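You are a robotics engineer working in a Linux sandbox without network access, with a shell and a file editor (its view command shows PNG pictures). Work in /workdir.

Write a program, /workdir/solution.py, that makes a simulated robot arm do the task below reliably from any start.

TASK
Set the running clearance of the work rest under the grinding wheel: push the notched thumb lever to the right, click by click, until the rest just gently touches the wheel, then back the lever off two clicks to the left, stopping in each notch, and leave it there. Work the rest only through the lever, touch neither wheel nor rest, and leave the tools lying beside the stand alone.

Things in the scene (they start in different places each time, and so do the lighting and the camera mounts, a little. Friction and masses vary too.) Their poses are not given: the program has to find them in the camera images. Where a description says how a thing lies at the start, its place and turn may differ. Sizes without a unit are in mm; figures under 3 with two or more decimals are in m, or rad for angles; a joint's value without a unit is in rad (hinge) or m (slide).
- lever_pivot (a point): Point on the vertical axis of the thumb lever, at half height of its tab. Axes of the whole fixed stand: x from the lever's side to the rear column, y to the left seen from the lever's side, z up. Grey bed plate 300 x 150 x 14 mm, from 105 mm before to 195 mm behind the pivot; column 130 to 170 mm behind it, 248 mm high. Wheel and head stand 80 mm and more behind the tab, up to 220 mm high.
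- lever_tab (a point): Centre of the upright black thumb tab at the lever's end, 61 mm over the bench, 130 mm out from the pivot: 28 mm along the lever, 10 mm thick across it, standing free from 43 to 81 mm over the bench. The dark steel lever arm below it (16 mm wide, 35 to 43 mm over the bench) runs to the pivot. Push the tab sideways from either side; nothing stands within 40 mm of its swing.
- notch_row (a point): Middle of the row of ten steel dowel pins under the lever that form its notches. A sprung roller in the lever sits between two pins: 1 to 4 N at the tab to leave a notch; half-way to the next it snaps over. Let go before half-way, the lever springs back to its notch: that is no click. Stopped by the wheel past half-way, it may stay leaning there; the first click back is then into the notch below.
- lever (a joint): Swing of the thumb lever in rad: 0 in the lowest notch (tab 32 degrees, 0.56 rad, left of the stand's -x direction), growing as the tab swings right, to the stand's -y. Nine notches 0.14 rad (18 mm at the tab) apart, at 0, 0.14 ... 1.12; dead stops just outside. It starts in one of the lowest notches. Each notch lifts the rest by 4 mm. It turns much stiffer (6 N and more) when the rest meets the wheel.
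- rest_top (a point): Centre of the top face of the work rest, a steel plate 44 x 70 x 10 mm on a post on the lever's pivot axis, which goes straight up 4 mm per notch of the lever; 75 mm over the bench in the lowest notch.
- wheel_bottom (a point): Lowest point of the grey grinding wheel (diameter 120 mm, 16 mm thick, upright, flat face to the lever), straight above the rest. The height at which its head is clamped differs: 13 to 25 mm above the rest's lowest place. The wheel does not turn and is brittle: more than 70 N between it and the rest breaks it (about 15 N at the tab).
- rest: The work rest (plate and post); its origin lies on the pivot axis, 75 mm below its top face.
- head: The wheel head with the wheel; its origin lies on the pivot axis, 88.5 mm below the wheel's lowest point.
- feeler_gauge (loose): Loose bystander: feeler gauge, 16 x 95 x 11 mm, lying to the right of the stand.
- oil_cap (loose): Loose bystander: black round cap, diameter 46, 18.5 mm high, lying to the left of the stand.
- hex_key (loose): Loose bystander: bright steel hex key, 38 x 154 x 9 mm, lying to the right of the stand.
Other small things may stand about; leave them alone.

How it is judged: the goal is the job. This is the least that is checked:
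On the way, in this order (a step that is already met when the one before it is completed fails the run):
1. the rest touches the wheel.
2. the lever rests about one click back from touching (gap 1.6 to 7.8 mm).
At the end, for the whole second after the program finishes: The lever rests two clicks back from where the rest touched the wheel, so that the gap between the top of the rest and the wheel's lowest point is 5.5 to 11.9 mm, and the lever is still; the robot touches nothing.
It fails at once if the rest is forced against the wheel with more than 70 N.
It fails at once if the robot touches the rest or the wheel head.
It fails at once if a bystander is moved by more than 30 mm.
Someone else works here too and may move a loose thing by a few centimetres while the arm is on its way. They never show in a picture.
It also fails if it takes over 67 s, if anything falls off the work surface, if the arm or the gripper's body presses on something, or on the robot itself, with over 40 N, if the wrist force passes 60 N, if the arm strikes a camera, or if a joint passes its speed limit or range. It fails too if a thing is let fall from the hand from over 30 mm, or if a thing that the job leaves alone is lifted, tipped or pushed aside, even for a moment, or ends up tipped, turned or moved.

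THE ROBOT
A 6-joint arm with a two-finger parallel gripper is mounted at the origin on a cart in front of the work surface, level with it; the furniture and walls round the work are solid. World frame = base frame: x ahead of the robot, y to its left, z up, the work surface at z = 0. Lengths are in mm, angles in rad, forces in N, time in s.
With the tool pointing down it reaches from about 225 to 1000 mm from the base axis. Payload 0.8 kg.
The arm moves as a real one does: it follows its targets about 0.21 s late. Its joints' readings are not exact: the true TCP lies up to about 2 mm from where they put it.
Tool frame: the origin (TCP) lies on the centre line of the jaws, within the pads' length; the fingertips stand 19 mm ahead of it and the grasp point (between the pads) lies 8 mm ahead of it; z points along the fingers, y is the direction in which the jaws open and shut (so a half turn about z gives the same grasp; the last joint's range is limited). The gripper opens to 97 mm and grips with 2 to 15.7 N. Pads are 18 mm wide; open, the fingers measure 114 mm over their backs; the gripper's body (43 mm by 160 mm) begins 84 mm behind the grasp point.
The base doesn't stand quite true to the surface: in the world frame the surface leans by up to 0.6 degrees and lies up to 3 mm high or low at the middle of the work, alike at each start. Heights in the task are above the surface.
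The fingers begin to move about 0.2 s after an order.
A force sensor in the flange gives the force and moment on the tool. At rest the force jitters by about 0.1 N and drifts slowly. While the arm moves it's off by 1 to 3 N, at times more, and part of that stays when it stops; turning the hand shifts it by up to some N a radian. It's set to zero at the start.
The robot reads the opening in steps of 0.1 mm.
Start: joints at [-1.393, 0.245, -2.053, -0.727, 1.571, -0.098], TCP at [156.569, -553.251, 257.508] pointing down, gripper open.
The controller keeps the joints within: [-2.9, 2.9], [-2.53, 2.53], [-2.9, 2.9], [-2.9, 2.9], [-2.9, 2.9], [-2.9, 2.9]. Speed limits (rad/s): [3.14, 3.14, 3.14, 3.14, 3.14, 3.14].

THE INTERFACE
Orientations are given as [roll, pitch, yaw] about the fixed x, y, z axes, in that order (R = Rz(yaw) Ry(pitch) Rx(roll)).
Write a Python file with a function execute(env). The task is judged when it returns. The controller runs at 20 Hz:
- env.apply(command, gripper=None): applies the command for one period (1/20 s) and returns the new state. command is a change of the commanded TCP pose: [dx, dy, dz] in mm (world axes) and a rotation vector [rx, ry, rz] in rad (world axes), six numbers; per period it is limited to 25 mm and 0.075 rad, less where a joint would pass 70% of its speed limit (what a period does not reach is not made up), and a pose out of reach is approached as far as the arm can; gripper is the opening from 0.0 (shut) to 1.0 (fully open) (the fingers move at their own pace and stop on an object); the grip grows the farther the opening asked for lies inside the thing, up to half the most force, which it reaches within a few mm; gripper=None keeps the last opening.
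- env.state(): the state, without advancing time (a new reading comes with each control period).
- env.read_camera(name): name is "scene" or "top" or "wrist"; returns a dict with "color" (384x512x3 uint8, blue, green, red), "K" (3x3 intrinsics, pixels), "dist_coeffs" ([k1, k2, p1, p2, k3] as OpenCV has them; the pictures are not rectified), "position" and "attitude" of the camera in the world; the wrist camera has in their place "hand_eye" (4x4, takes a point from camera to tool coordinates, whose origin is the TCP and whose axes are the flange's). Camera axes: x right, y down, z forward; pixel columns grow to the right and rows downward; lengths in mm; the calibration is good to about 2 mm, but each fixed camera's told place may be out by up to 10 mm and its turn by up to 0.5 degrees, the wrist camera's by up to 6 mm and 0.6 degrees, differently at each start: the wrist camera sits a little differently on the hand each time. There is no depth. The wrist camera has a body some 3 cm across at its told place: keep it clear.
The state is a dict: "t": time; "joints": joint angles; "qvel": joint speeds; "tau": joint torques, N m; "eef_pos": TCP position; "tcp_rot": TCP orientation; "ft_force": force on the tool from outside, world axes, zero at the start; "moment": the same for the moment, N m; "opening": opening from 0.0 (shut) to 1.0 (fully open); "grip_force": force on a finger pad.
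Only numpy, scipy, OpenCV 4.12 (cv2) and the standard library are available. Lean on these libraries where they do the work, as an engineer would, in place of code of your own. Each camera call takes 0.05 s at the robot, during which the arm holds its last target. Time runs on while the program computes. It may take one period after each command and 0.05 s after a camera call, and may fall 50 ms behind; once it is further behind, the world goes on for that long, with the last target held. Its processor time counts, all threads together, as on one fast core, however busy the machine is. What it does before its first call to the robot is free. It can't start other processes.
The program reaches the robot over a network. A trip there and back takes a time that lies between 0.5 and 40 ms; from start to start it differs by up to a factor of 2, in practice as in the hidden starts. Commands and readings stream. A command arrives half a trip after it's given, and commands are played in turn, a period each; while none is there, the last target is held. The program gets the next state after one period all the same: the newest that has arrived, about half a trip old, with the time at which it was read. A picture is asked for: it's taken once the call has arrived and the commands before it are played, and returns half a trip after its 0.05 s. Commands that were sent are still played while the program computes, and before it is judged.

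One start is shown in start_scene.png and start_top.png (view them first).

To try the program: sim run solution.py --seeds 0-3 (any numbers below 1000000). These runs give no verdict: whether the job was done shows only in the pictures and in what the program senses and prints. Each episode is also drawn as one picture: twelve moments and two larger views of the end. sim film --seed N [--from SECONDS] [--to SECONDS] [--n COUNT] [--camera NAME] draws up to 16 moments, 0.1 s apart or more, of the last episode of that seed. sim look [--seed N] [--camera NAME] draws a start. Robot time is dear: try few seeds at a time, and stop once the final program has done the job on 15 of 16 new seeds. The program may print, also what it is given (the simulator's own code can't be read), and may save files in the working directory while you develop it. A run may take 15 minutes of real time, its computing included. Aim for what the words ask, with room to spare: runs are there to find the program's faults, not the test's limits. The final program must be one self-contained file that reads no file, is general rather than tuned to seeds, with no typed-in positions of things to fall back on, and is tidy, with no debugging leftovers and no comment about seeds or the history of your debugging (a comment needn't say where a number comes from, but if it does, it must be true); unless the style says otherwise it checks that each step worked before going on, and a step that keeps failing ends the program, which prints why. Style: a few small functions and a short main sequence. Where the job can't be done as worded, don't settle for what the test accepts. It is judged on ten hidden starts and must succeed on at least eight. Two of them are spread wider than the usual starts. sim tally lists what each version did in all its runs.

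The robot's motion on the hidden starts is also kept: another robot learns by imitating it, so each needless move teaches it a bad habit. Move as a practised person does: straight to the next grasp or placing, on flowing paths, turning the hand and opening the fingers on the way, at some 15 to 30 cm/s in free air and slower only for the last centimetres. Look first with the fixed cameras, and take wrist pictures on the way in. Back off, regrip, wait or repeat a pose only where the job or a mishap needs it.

View /workdir/start_scene.png

View /workdir/start_top.png

```bash
cd /workdir; ls -la; sim --help; sim run --help; sim look --help; sim film --help; nproc
```

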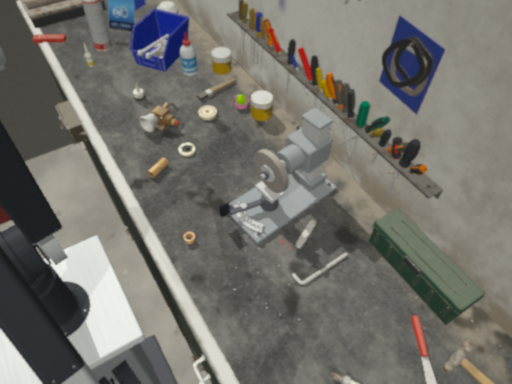

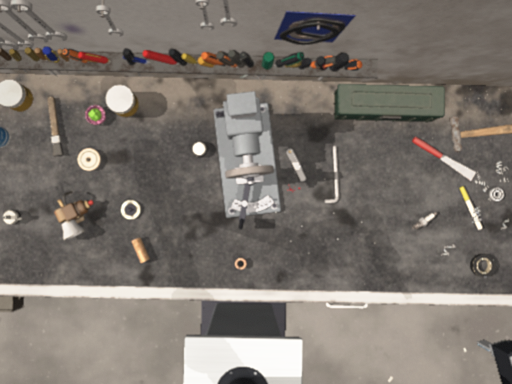

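```text
total 504
drwxr-xr-x  3 agent agent   4096 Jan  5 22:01 .
drwxr-xr-x 23 root  root    4096 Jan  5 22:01 ..
drwxr-xr-x  2 agent agent   4096 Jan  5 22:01 pics
-rw-r--r--  1 agent agent 246826 Jan  1  1970 start_scene.png
-rw-r--r--  1 agent agent 253212 Jan  1  1970 start_top.png
usage: sim [-h] {run,look,film,tally} ...

positional arguments:
  {run,look,film,tally}

options:
  -h, --help            show this help message and exit
usage: sim run [-h] [--seeds SEEDS] [--film] program

positional arguments:
  program

options:
  -h, --help     show this help message and exit
  --seeds SEEDS
  --film
usage: sim look [-h] [--seed SEED] [--camera CAMERA]

options:
  -h, --help       show this help message and exit
  --seed SEED
  --camera CAMERA
usage: sim film [-h] [--seed SEED] [--from START] [--to STOP] [--n N]
                [--camera CAMERA]

options:
  -h, --help       show this help message and exit
  --seed SEED
  --from START
  --to STOP
  --n N
  --camera CAMERA
4
```

```bash
cd /workdir; mkdir -p d; cat > grab.py <<'E'
import numpy as np, pickle, time, os
def execute(env):
    out={n:env.read_camera(n) for n in ("scene","top","wrist")}
    out['s']=env.state()
    for n in ("scene","top","wrist"):
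        print(n,{k:np.round(v,3).tolist() for k,v in out[n].items() if k!='color'})
    print(out['s'])
    pickle.dump(out,open('d/g_%d.pkl'%(time.time()*1000),'wb'))
E
time sim run grab.py --seeds 0-5; ls d pics; sim look --seed 7
```

```text
seed 0: ran (1.56 s)
  peaks (forces smoothed over 0.04 s; joint_speed as a share of its limit): {'wrist_N': 0.01, 'joint_speed': 0.0}
  printed:
    scene {'K': [[427.805, 0.0, 258.002], [0.0, 427.805, 194.406], [0.0, 0.0, 1.0]], 'dist_coeffs': [0.007, 0.0, 0.0, 0.0, 0.0], 'position': [196.461, -597.384, 937.623], 'attitude': [-2.474, 0.031, -0.553]}
    top {'K': [[513.119, 0.0, 249.89], [0.0, 513.119, 190.149], [0.0, 0.0, 1.0]], 'dist_coeffs': [-0.009, 0.0, 0.0, 0.0, 0.0], 'position': [496.766, 18.933, 1402.122], 'attitude': [-3.096, -0.003, -1.571]}
    wrist {'K': [[294.686, 0.0, 253.046], [0.0, 294.686, 187.736], [0.0, 0.0, 1.0]], 'dist_coeffs': [0.021, 0.0, 0.0, 0.0, 0.0], 'hand_eye': [[0.0, -0.962, -0.275, 74.875], [1.0, 0.0, 0.0, -7.636], [-0.0, -0.275, 0.962, -135.111], [0.0, 0.0, 0.0, 1.0]]}
    {'t': 0.2417, 'joints': array([-1.39341074,  0.24579389, -2.05319753, -0.72616103,  1.57079032,
           -0.09839769]), 'qvel': array([ 0.00021161, -0.00049114,  0.00036407,  0.00114801,  0.0005412 ,
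           -0.00031834]), 'tau': array([ 1.03293775e-01, -1.96779702e+01,  1.05417269e+01, -1.49498912e+00,
            1.27959965e-02,  8.39301515e-03]), 'eef_pos': array([ 156.47975917, -552.80101071,  256.74396523]), 'tcp_rot': array([-3.14139881e+00,  2.02481663e-03, -1.29501285e+00]), 'ft_force': array([-0.0045083 , -0.02151849,  0.01369701]), 'moment': array([0.00550395, 0.01720184, 0.01901603]), 'grip_force': 0.0, 'opening': 0.9995443247721624}
seed 1: ran (1.51 s)
  peaks (forces smoothed over 0.04 s; joint_speed as a share of its limit): {'wrist_N': 0.01, 'joint_speed': 0.0}
  printed:
    scene {'K': [[427.805, 0.0, 258.002], [0.0, 427.805, 194.406], [0.0, 0.0, 1.0]], 'dist_coeffs': [0.007, 0.0, 0.0, 0.0, 0.0], 'position': [214.352, -577.833, 936.28], 'attitude': [-2.465, 0.008, -0.55]}
    top {'K': [[513.119, 0.0, 249.89], [0.0, 513.119, 190.149], [0.0, 0.0, 1.0]], 'dist_coeffs': [-0.009, 0.0, 0.0, 0.0, 0.0], 'position': [491.533, 9.739, 1394.522], 'attitude': [-3.12, -0.005, -1.59]}
    wrist {'K': [[294.686, 0.0, 253.046], [0.0, 294.686, 187.736], [0.0, 0.0, 1.0]], 'dist_coeffs': [0.021, 0.0, 0.0, 0.0, 0.0], 'hand_eye': [[0.0, -0.962, -0.275, 74.875], [1.0, 0.0, 0.0, -7.628], [-0.0, -0.275, 0.962, -135.114], [0.0, 0.0, 0.0, 1.0]]}
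    {'t': 0.2, 'joints': array([-1.39340565,  0.2457872 , -2.05320611, -0.72616109,  1.57079148,
           -0.09839868]), 'qvel': array([-0.00031215, -0.00048332,  0.00037094,  0.0006064 ,  0.00025767,
            0.00058531]), 'tau': array([ 1.19505075e-01, -1.94762506e+01,  1.04547663e+01, -1.48313976e+00,
            7.01206293e-04, -6.68901640e-03]), 'eef_pos': array([ 156.48207756, -552.79618725,  256.7439163 ]), 'tcp_rot': array([-3.14139747e+00,  2.02653071e-03, -1.29500677e+00]), 'ft_force': array([-0.07585209, -0.08155149, -0.17993035]), 'moment': array([-0.00162938, -0.0088021 ,  0.01107571]), 'grip_force': 0.0, 'opening': 0.9995443247721624}
seed 2: ran (1.54 s)
  peaks (forces smoothed over 0.04 s; joint_speed as a share of its limit): {'wrist_N': 0.01, 'joint_speed': 0.0}
  printed:
    scene {'K': [[427.805, 0.0, 258.002], [0.0, 427.805, 194.406], [0.0, 0.0, 1.0]], 'dist_coeffs': [0.007, 0.0, 0.0, 0.0, 0.0], 'position': [190.552, -594.453, 942.292], 'attitude': [-2.475, 0.005, -0.539]}
    top {'K': [[513.119, 0.0, 249.89], [0.0, 513.119, 190.149], [0.0, 0.0, 1.0]], 'dist_coeffs': [-0.009, 0.0, 0.0, 0.0, 0.0], 'position': [481.583, 0.363, 1427.959], 'attitude': [-3.097, 0.003, -1.601]}
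    wrist {'K': [[294.686, 0.0, 253.046], [0.0, 294.686, 187.736], [0.0, 0.0, 1.0]], 'dist_coeffs': [0.021, 0.0, 0.0, 0.0, 0.0], 'hand_eye': [[0.0, -0.962, -0.275, 74.875], [1.0, 0.0, 0.0, -7.619], [-0.0, -0.275, 0.962, -135.117], [0.0, 0.0, 0.0, 1.0]]}
    {'t': 0.225, 'joints': array([-1.39340606,  0.24579549, -2.05320251, -0.72615824,  1.57078933,
           -0.09840253]), 'qvel': array([ 2.21657333e-04, -6.85435091e-04, -5.91680333e-04,  1.86545967e-03,
            3.89531939e-05, -2.56502551e-04]), 'tau': array([ 1.13938256e-01, -1.95826047e+01,  1.05127809e+01, -1.50814647e+00,
            7.61483928e-03,  1.35685465e-02]), 'eef_pos': array([ 156.48165921, -552.797523  ,  256.7403885 ]), 'tcp_rot': array([-3.14139886e+00,  2.03423570e-03, -1.29500332e+00]), 'ft_force': array([-0.18177962, -0.02257768, -0.10788241]), 'moment': array([ 0.0098985 , -0.00176866,  0.00222768]), 'grip_force': 0.0, 'opening': 0.9995443247721624}
seed 3: ran (1.52 s)
  peaks (forces smoothed over 0.04 s; joint_speed as a share of its limit): {'wrist_N': 0.01, 'joint_speed': 0.0}
  printed:
    scene {'K': [[427.805, 0.0, 258.002], [0.0, 427.805, 194.406], [0.0, 0.0, 1.0]], 'dist_coeffs': [0.007, 0.0, 0.0, 0.0, 0.0], 'position': [201.443, -581.865, 946.734], 'attitude': [-2.469, -0.013, -0.499]}
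    top {'K': [[513.119, 0.0, 249.89], [0.0, 513.119, 190.149], [0.0, 0.0, 1.0]], 'dist_coeffs': [-0.009, 0.0, 0.0, 0.0, 0.0], 'position': [496.319, 0.175, 1421.913], 'attitude': [-3.113, -0.001, -1.583]}
    wrist {'K': [[294.686, 0.0, 253.046], [0.0, 294.686, 187.736], [0.0, 0.0, 1.0]], 'dist_coeffs': [0.021, 0.0, 0.0, 0.0, 0.0], 'hand_eye': [[0.0, -0.962, -0.275, 74.873], [1.0, 0.0, 0.0, -7.631], [-0.0, -0.275, 0.962, -135.113], [0.0, 0.0, 0.0, 1.0]]}
    {'t': 0.2083, 'joints': array([-1.39340763,  0.2457953 , -2.05319862, -0.72616034,  1.57078815,
           -0.09839775]), 'qvel': array([ 1.27484022e-04,  2.64127897e-04,  2.89307579e-04, -2.41122141e-05,
           -3.66204711e-04, -5.16267223e-05]), 'tau': array([ 1.21285253e-01, -1.95175838e+01,  1.04679767e+01, -1.48308901e+00,
            1.56682150e-03,  8.75840386e-03]), 'eef_pos': array([ 156.48095535, -552.79998471,  256.74256769]), 'tcp_rot': array([-3.14140065e+00,  2.02820021e-03, -1.29500968e+00]), 'ft_force': array([-0.18621216,  0.02952539,  0.18972686]), 'moment': array([-0.0110914 ,  0.00689941, -0.00589467]), 'grip_force': 0.0, 'opening': 0.9995443247721624}
seed 4: ran (1.52 s)
  peaks (forces smoothed over 0.04 s; joint_speed as a share of its limit): {'wrist_N': 0.01, 'joint_speed': 0.0}
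  printed:
    scene {'K': [[427.805, 0.0, 258.002], [0.0, 427.805, 194.406], [0.0, 0.0, 1.0]], 'dist_coeffs': [0.007, 0.0, 0.0, 0.0, 0.0], 'position': [207.624, -572.24, 961.559], 'attitude': [-2.499, 0.006, -0.546]}
    top {'K': [[513.119, 0.0, 249.89], [0.0, 513.119, 190.149], [0.0, 0.0, 1.0]], 'dist_coeffs': [-0.009, 0.0, 0.0, 0.0, 0.0], 'position': [494.502, 7.355, 1389.351], 'attitude': [-3.094, -0.008, -1.606]}
    wrist {'K': [[294.686, 0.0, 253.046], [0.0, 294.686, 187.736], [0.0, 0.0, 1.0]], 'dist_coeffs': [0.021, 0.0, 0.0, 0.0, 0.0], 'hand_eye': [[0.0, -0.962, -0.275, 74.875], [1.0, 0.0, 0.0, -7.627], [-0.0, -0.275, 0.962, -135.115], [0.0, 0.0, 0.0, 1.0]]}
    {'t': 0.2167, 'joints': array([-1.39340501,  0.24579716, -2.05319874, -0.72616215,  1.57078672,
           -0.09839769]), 'qvel': array([-0.00043225,  0.0003819 ,  0.00108677, -0.00033742,  0.00017904,
           -0.00013735]), 'tau': array([ 1.21636141e-01, -1.95592307e+01,  1.04979379e+01, -1.48605019e+00,
           -5.83652099e-03,  1.41561111e-03]), 'eef_pos': array([ 156.48219246, -552.79993263,  256.74171697]), 'tcp_rot': array([-3.14140206e+00,  2.02850590e-03, -1.29500712e+00]), 'ft_force': array([0.01951629, 0.05591226, 0.23343312]), 'moment': array([ 0.01508731, -0.00808103,  0.00786102]), 'grip_force': 0.0, 'opening': 0.9995443247721624}
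seed 5: ran (1.52 s)
  peaks (forces smoothed over 0.04 s; joint_speed as a share of its limit): {'wrist_N': 0.01, 'joint_speed': 0.0}
  printed:
    scene {'K': [[427.805, 0.0, 258.002], [0.0, 427.805, 194.406], [0.0, 0.0, 1.0]], 'dist_coeffs': [0.007, 0.0, 0.0, 0.0, 0.0], 'position': [205.269, -567.197, 937.098], 'attitude': [-2.458, 0.015, -0.574]}
    top {'K': [[513.119, 0.0, 249.89], [0.0, 513.119, 190.149], [0.0, 0.0, 1.0]], 'dist_coeffs': [-0.009, 0.0, 0.0, 0.0, 0.0], 'position': [470.431, 6.873, 1420.732], 'attitude': [-3.087, -0.005, -1.593]}
    wrist {'K': [[294.686, 0.0, 253.046], [0.0, 294.686, 187.736], [0.0, 0.0, 1.0]], 'dist_coeffs': [0.021, 0.0, 0.0, 0.0, 0.0], 'hand_eye': [[0.0, -0.962, -0.275, 74.875], [1.0, 0.0, 0.0, -7.624], [-0.0, -0.275, 0.962, -135.116], [0.0, 0.0, 0.0, 1.0]]}
    {'t': 0.2167, 'joints': array([-1.39340169,  0.24580109, -2.05320718, -0.72615614,  1.57079242,
           -0.09840589]), 'qvel': array([-1.54098157e-03,  2.84264363e-04,  5.09654847e-04,  1.15799833e-04,
           -2.57387712e-04,  1.83565753e-05]), 'tau': array([ 1.12198733e-01, -1.95443344e+01,  1.04867803e+01, -1.48949945e+00,
           -6.15706950e-04,  8.85246250e-03]), 'eef_pos': array([ 156.48421685, -552.79426134,  256.73476486]), 'tcp_rot': array([-3.14139456e+00,  2.04624313e-03, -1.29499559e+00]), 'ft_force': array([ 0.00676318, -0.33011238, -0.09147042]), 'moment': array([-0.00168231,  0.00967398,  0.0187338 ]), 'grip_force': 0.0, 'opening': 0.9995443247721624}
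6 run
d:
g_1799186574936.pkl
g_1799186574938.pkl
g_1799186574950.pkl
g_1799186574951.pkl
g_1799186578429.pkl
g_1799186578432.pkl

pics:
picture: /workdir/pics/look_1.png

real	0m8.814s
user	0m0.017s
sys	0m0.008s
```

```bash
cd /workdir; sed -i '/print/d;/for n in ("scene","top","wrist"):$/d' grab.py; sed -i "s/time.time()\*1000/abs(out['top']['position'][0])*1e4/" grab.py; cat grab.py; rm d/*; sim run grab.py --seeds 0-15 | tail -2; cat > v.py <<'E'
import pickle,glob,cv2,numpy as np
F=sorted(glob.glob('d/g_*'));D=[pickle.load(open(f,'rb')) for f in F]
print(len(D))
for n in ('top','scene'):
    ims=[d[n]['color'] for d in D[:16]]
    cv2.imwrite(n+'_all.png',np.vstack([np.hstack(ims[i*4:i*4+4]) for i in range(4)]))
cv2.imwrite('w.png',D[0]['wrist']['color'])
E
python3 v.py
```

View /workdir/top_all.png

View /workdir/scene_all.png

View /workdir/w.png

View /workdir/pics/look_1.png

```text
import numpy as np, pickle, time, os
def execute(env):
    out={n:env.read_camera(n) for n in ("scene","top","wrist")}
    out['s']=env.state()
    pickle.dump(out,open('d/g_%d.pkl'%(abs(out['top']['position'][0])*1e4),'wb'))
  peaks (forces smoothed over 0.04 s; joint_speed as a share of its limit): {'wrist_N': 0.01, 'joint_speed': 0.0}
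16 run
16
```

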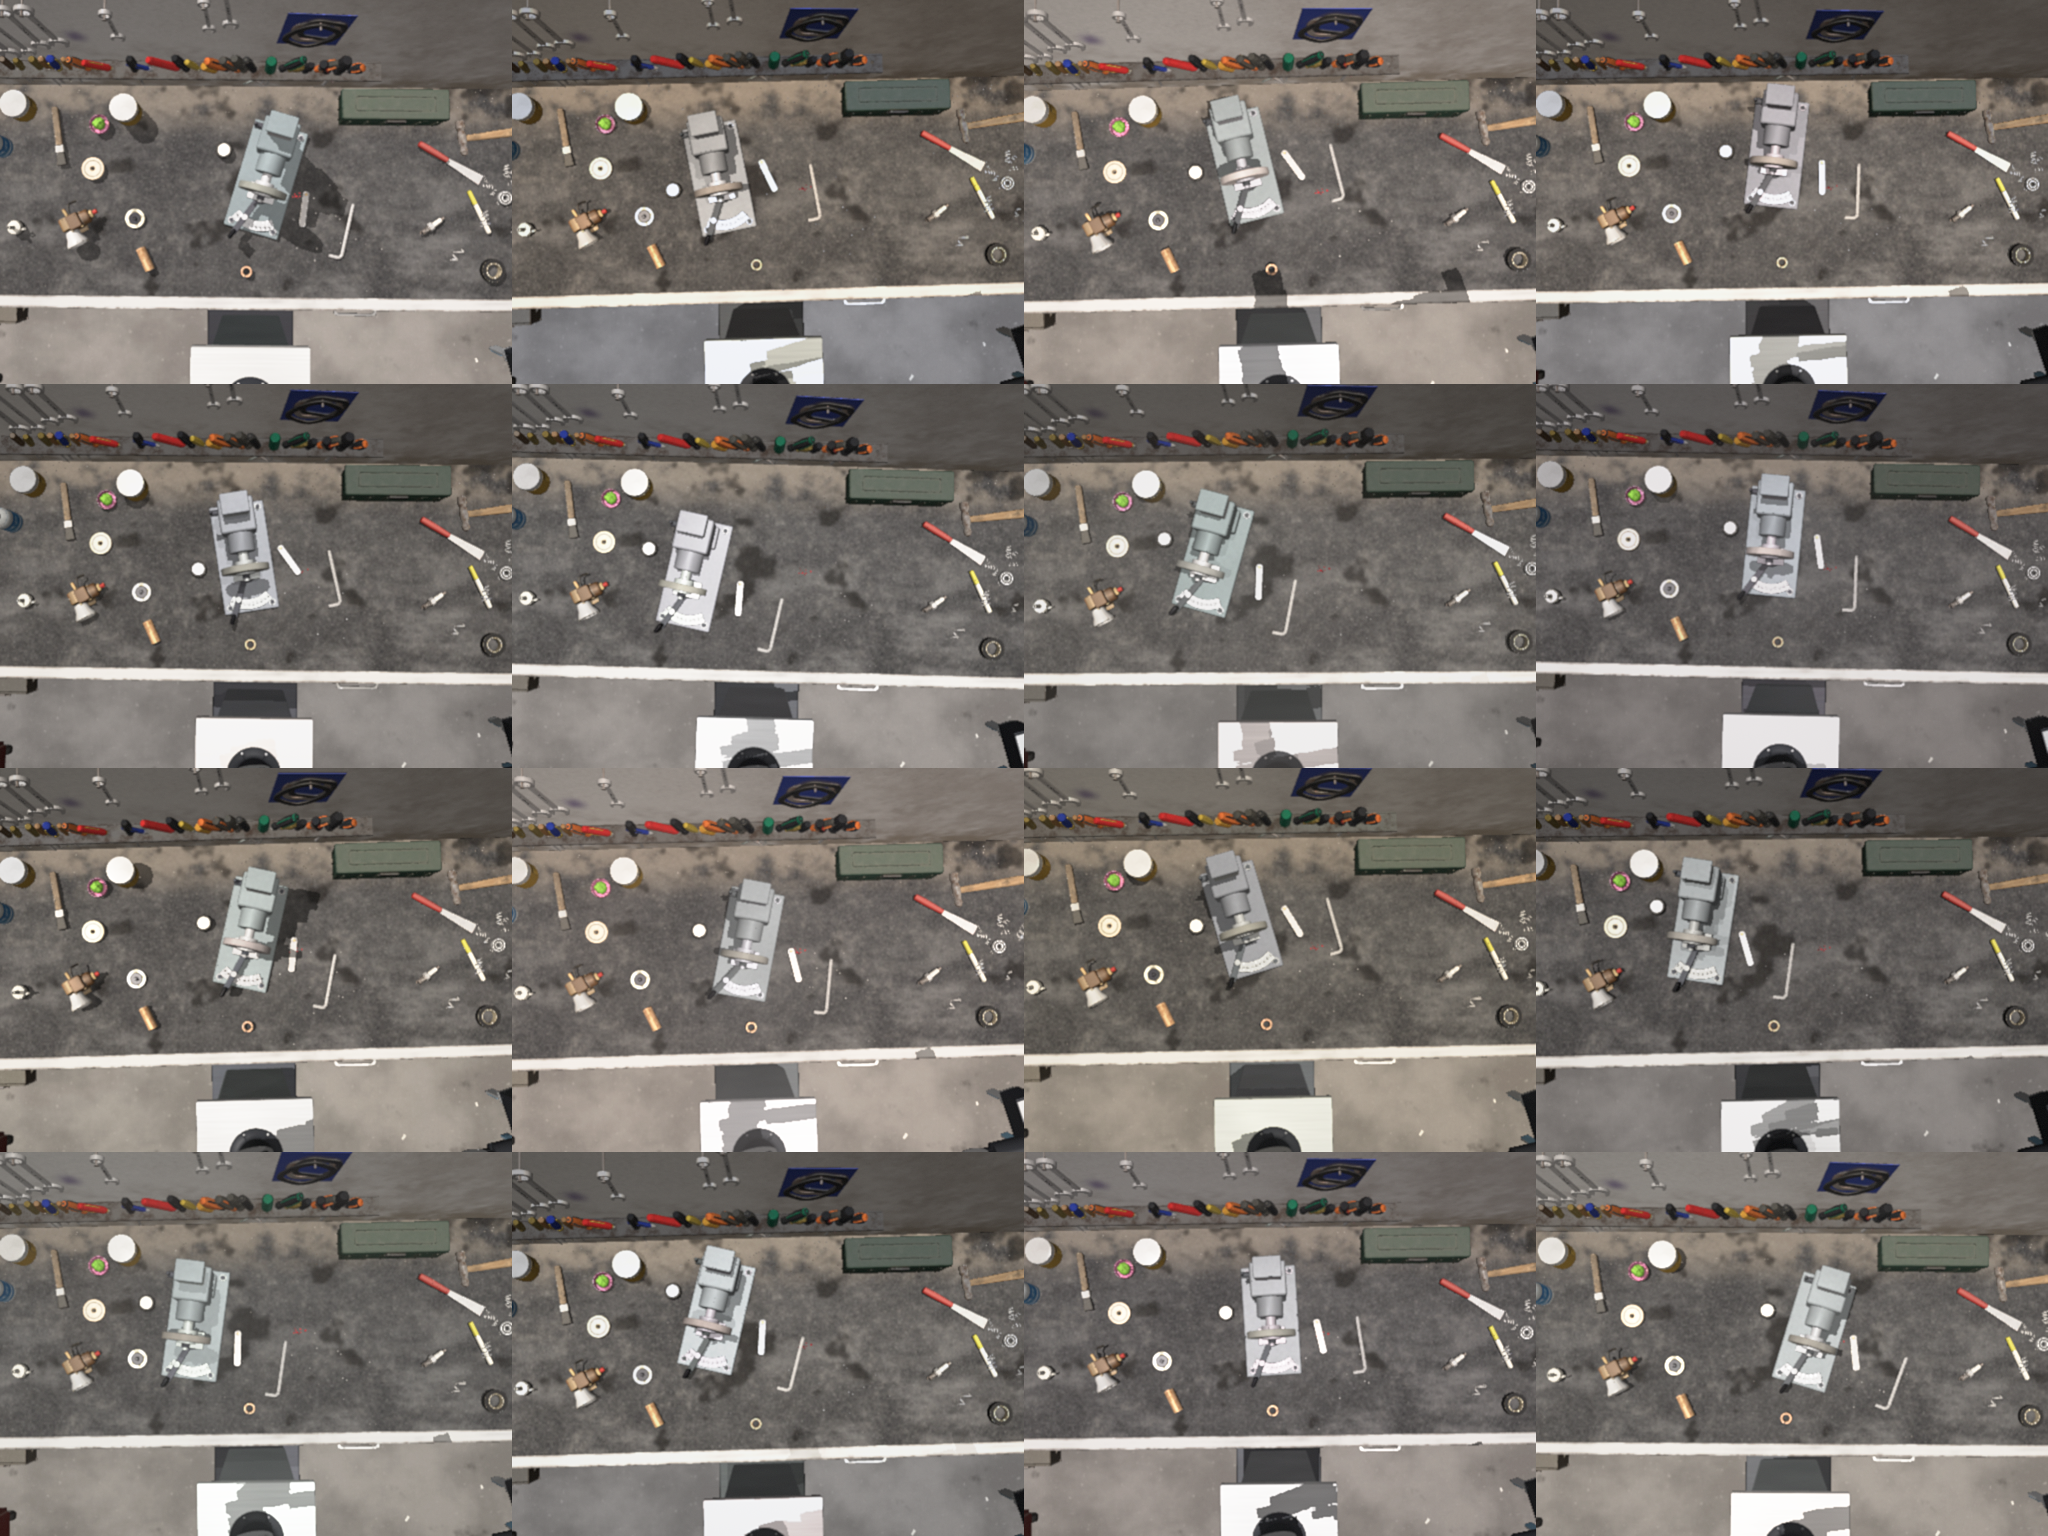

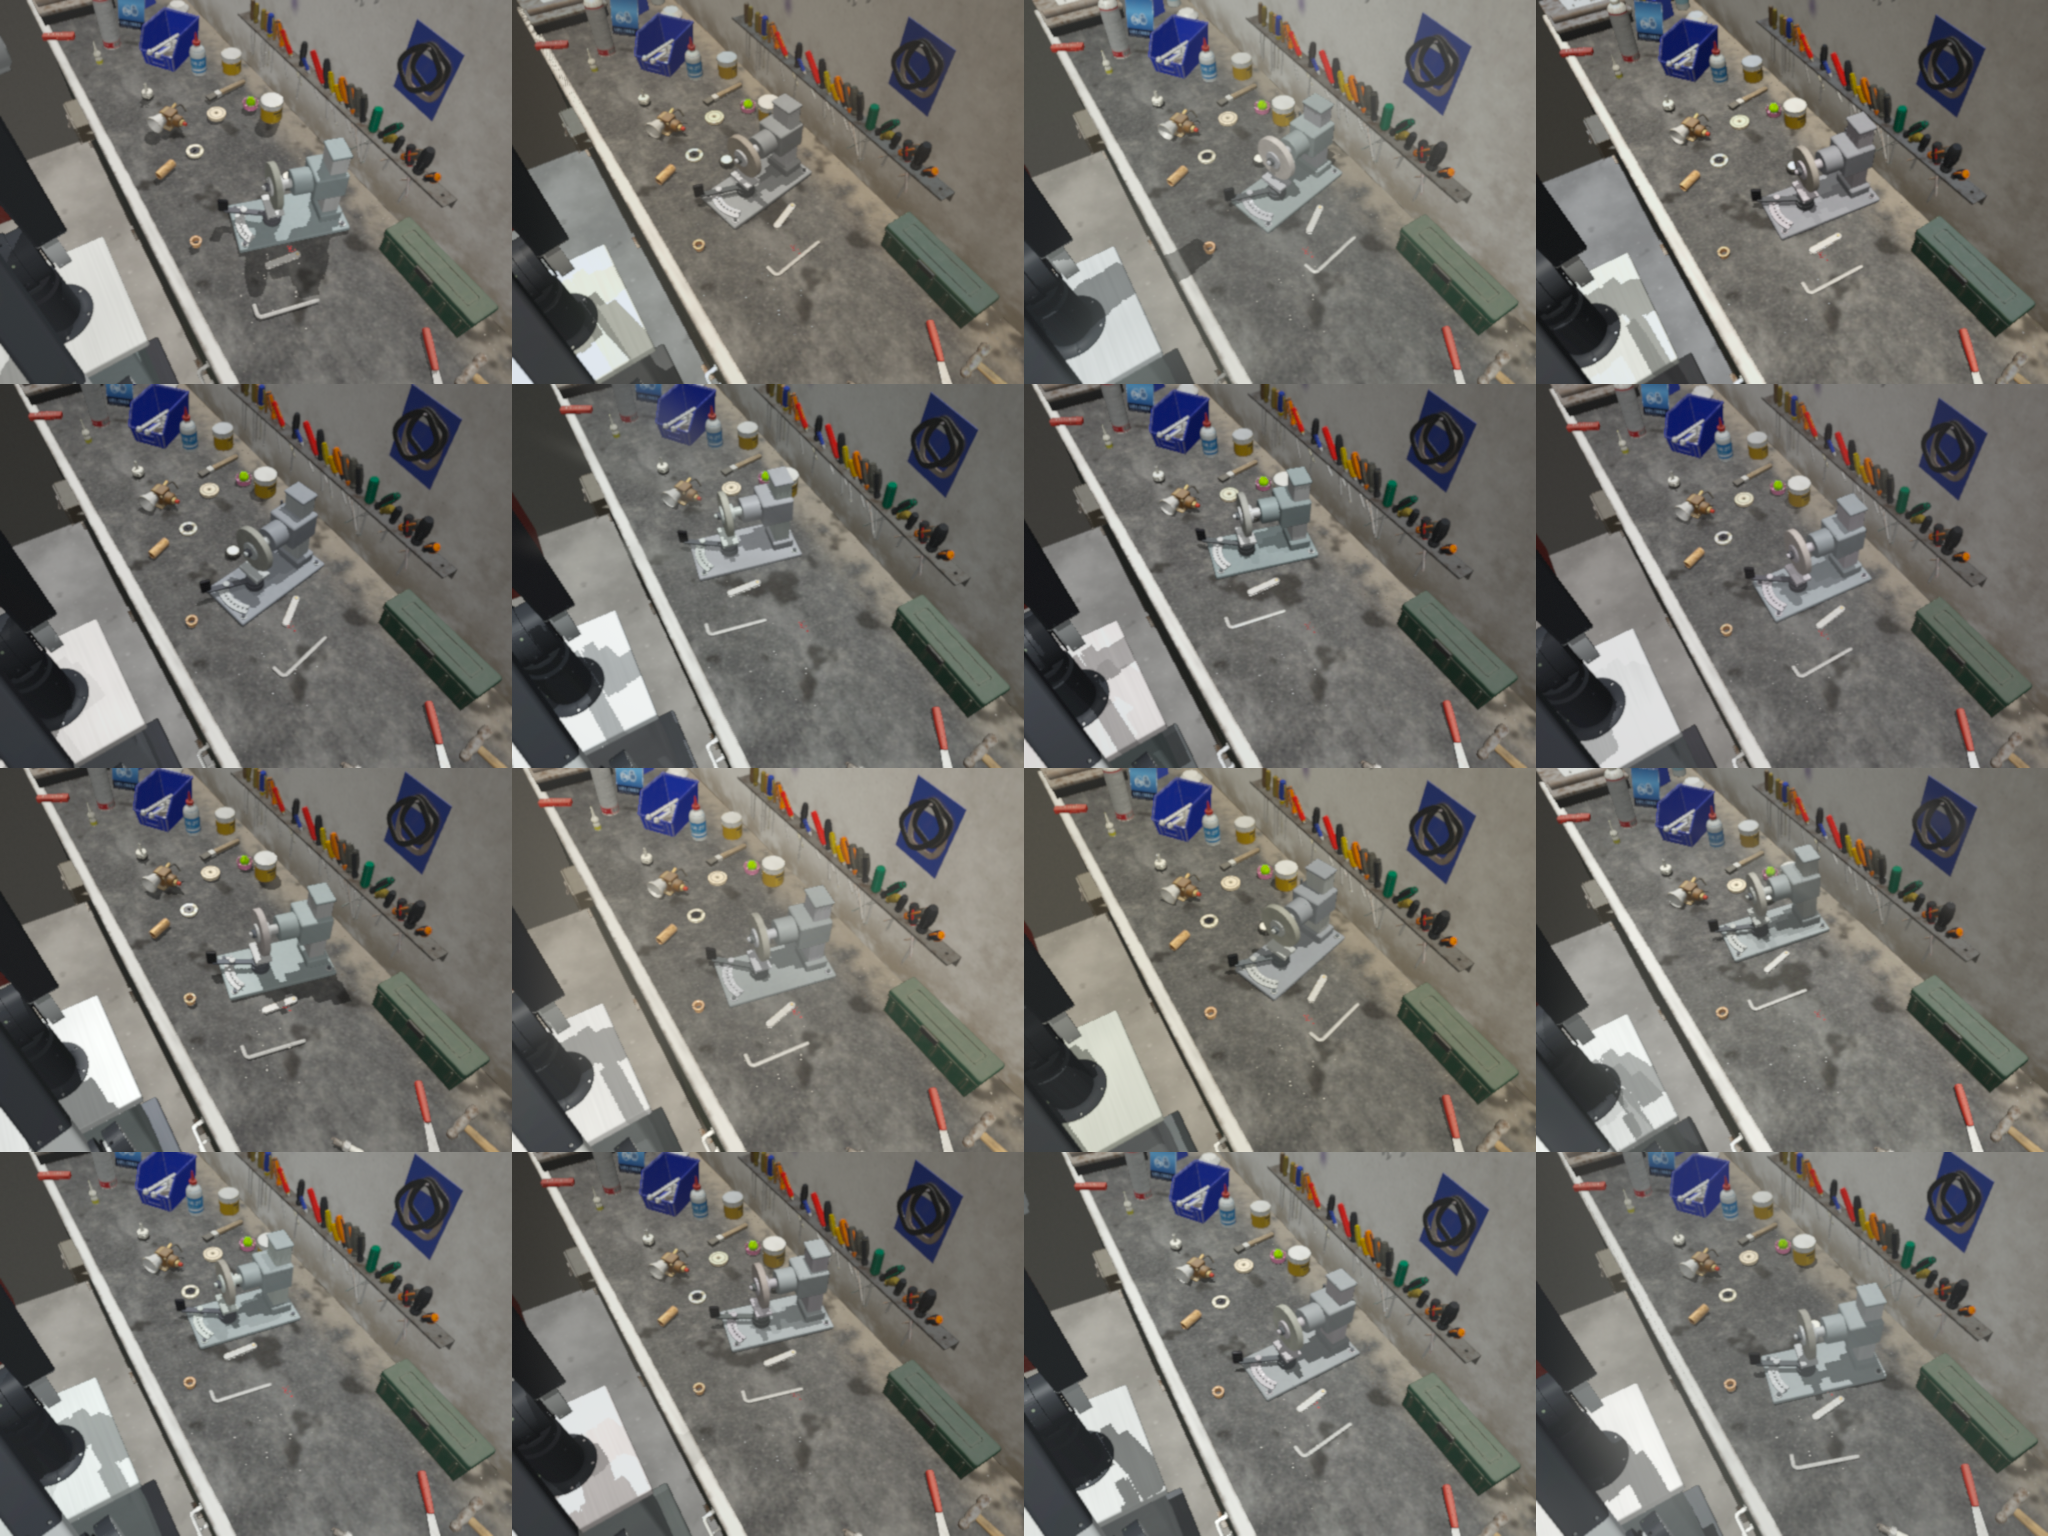

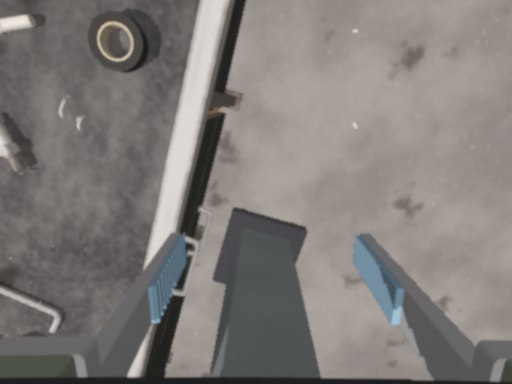

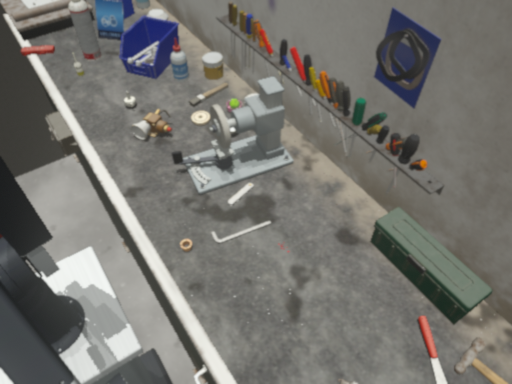

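```bash
cd /workdir; cat > coarse.py <<'E'
import cv2, numpy as np
from scipy.spatial.transform import Rotation as Rot
def project(cam,P):
    R,p=cam['R'],cam['p']
    Q=(np.asarray(P,float)-p)@R
    xy=Q[...,:2]/Q[...,2:]
    r2=(xy**2).sum(-1,keepdims=True); k=cam['dist_coeffs'];K=np.array(cam['K'])
    return xy*(1+k[0]*r2+k[1]*r2**2)*[K[0,0],K[1,1]]+K[:2,2]
def fixed(c):
    c['R']=Rot.from_euler('xyz',c['attitude']).as_matrix();c['p']=np.array(c['position']);return c
def coarse(cam):
    S=5.
    xs=np.arange(280,900,S);ys=np.arange(-450,450,S)
    X,Y=np.meshgrid(xs,ys)
    uv=project(cam,np.dstack([X,Y,0*X+14])).astype(np.float32)
    g=cv2.remap(cam['color'][...,0],uv,None,cv2.INTER_LINEAR).astype(np.float32)
    g=np.clip(g/np.median(g),0.9,1.6).astype(np.float32)
    a=np.arange(-30,31)*S;U,V=np.meshgrid(a,a)
    best=[]
    for yaw in np.arange(-0.9,0.91,0.04):
        u=U*np.cos(yaw)+V*np.sin(yaw);v=-U*np.sin(yaw)+V*np.cos(yaw)
        d=np.minimum(u+105,75-abs(v))
        T=(np.clip(d/S,-1,1)*(abs(d)<25)*(u<120)).astype(np.float32)
        T=np.where(T>0,T/T[T>0].sum(),-T/T[T<0].sum()).astype(np.float32)
        _,s,_,(i,j)=cv2.minMaxLoc(cv2.matchTemplate(g,T,cv2.TM_CCORR))
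        best.append((s,xs[i+30],ys[j+30],yaw))
    return max(best)
E
cat > v.py <<'E'
import pickle,glob,cv2,numpy as np,time
from coarse import *
F=sorted(glob.glob('d/g_*'));D=[pickle.load(open(f,'rb')) for f in F]
ims=[]
for d in D:
    c=fixed(d['top']);t=time.time();s,x,y,a=coarse(c);print(np.round([s,x,y,a,time.time()-t],2))
    R=Rot.from_euler('z',a).as_matrix()
    uv=project(c,np.array([[-105,-75,14],[195,-75,14],[195,75,14],[-105,75,14]])@R.T+[x,y,0])
    m=uv.mean(0).astype(int)-[64,80]
    im=cv2.resize(c['color'][m[1]:m[1]+160,m[0]:m[0]+128],None,fx=3,fy=3,interpolation=cv2.INTER_CUBIC)
    cv2.polylines(im,[((uv-m+.5)*3).astype(np.int32)],True,(0,255,0));ims.append(im)
cv2.imwrite('o.png',np.vstack([np.hstack(ims[i*4:i*4+4]) for i in range(4)]))
E
python3 v.py
```

View /workdir/o.png

```text
[ 5.10e-01  5.45e+02 -2.50e+01 -3.00e-01  1.00e-02]
[5.70e-01 5.45e+02 9.50e+01 1.80e-01 1.00e-02]
[5.70e-01 5.85e+02 8.00e+01 2.20e-01 1.00e-02]
[ 5.1e-01  6.1e+02  3.0e+01 -1.4e-01  1.0e-02]
[5.30e-01 5.55e+02 3.00e+01 1.80e-01 1.00e-02]
[ 6.10e-01  5.00e+02  1.95e+02 -1.80e-01  1.00e-02]
[ 5.3e-01  5.5e+02  1.9e+02 -2.6e-01  1.0e-02]
[ 5.4e-01  5.8e+02  3.0e+01 -6.0e-02  1.0e-02]
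[ 4.9e-01  5.7e+02  1.5e+01 -2.6e-01  1.0e-02]
[ 5.10e-01  5.35e+02  3.00e+01 -2.20e-01  1.00e-02]
[4.80e-01 5.85e+02 8.00e+01 2.60e-01 1.00e-02]
[ 6.10e-01  5.80e+02  2.05e+02 -1.40e-01  1.00e-02]
[ 5.90e-01  5.45e+02  1.70e+02 -1.40e-01  1.00e-02]
[ 6.30e-01  5.95e+02  1.25e+02 -2.60e-01  1.00e-02]
[5.7e-01 5.5e+02 5.0e+00 6.0e-02 1.0e-02]
[ 5.60e-01  5.45e+02 -4.50e+01 -3.00e-01  1.00e-02]
```

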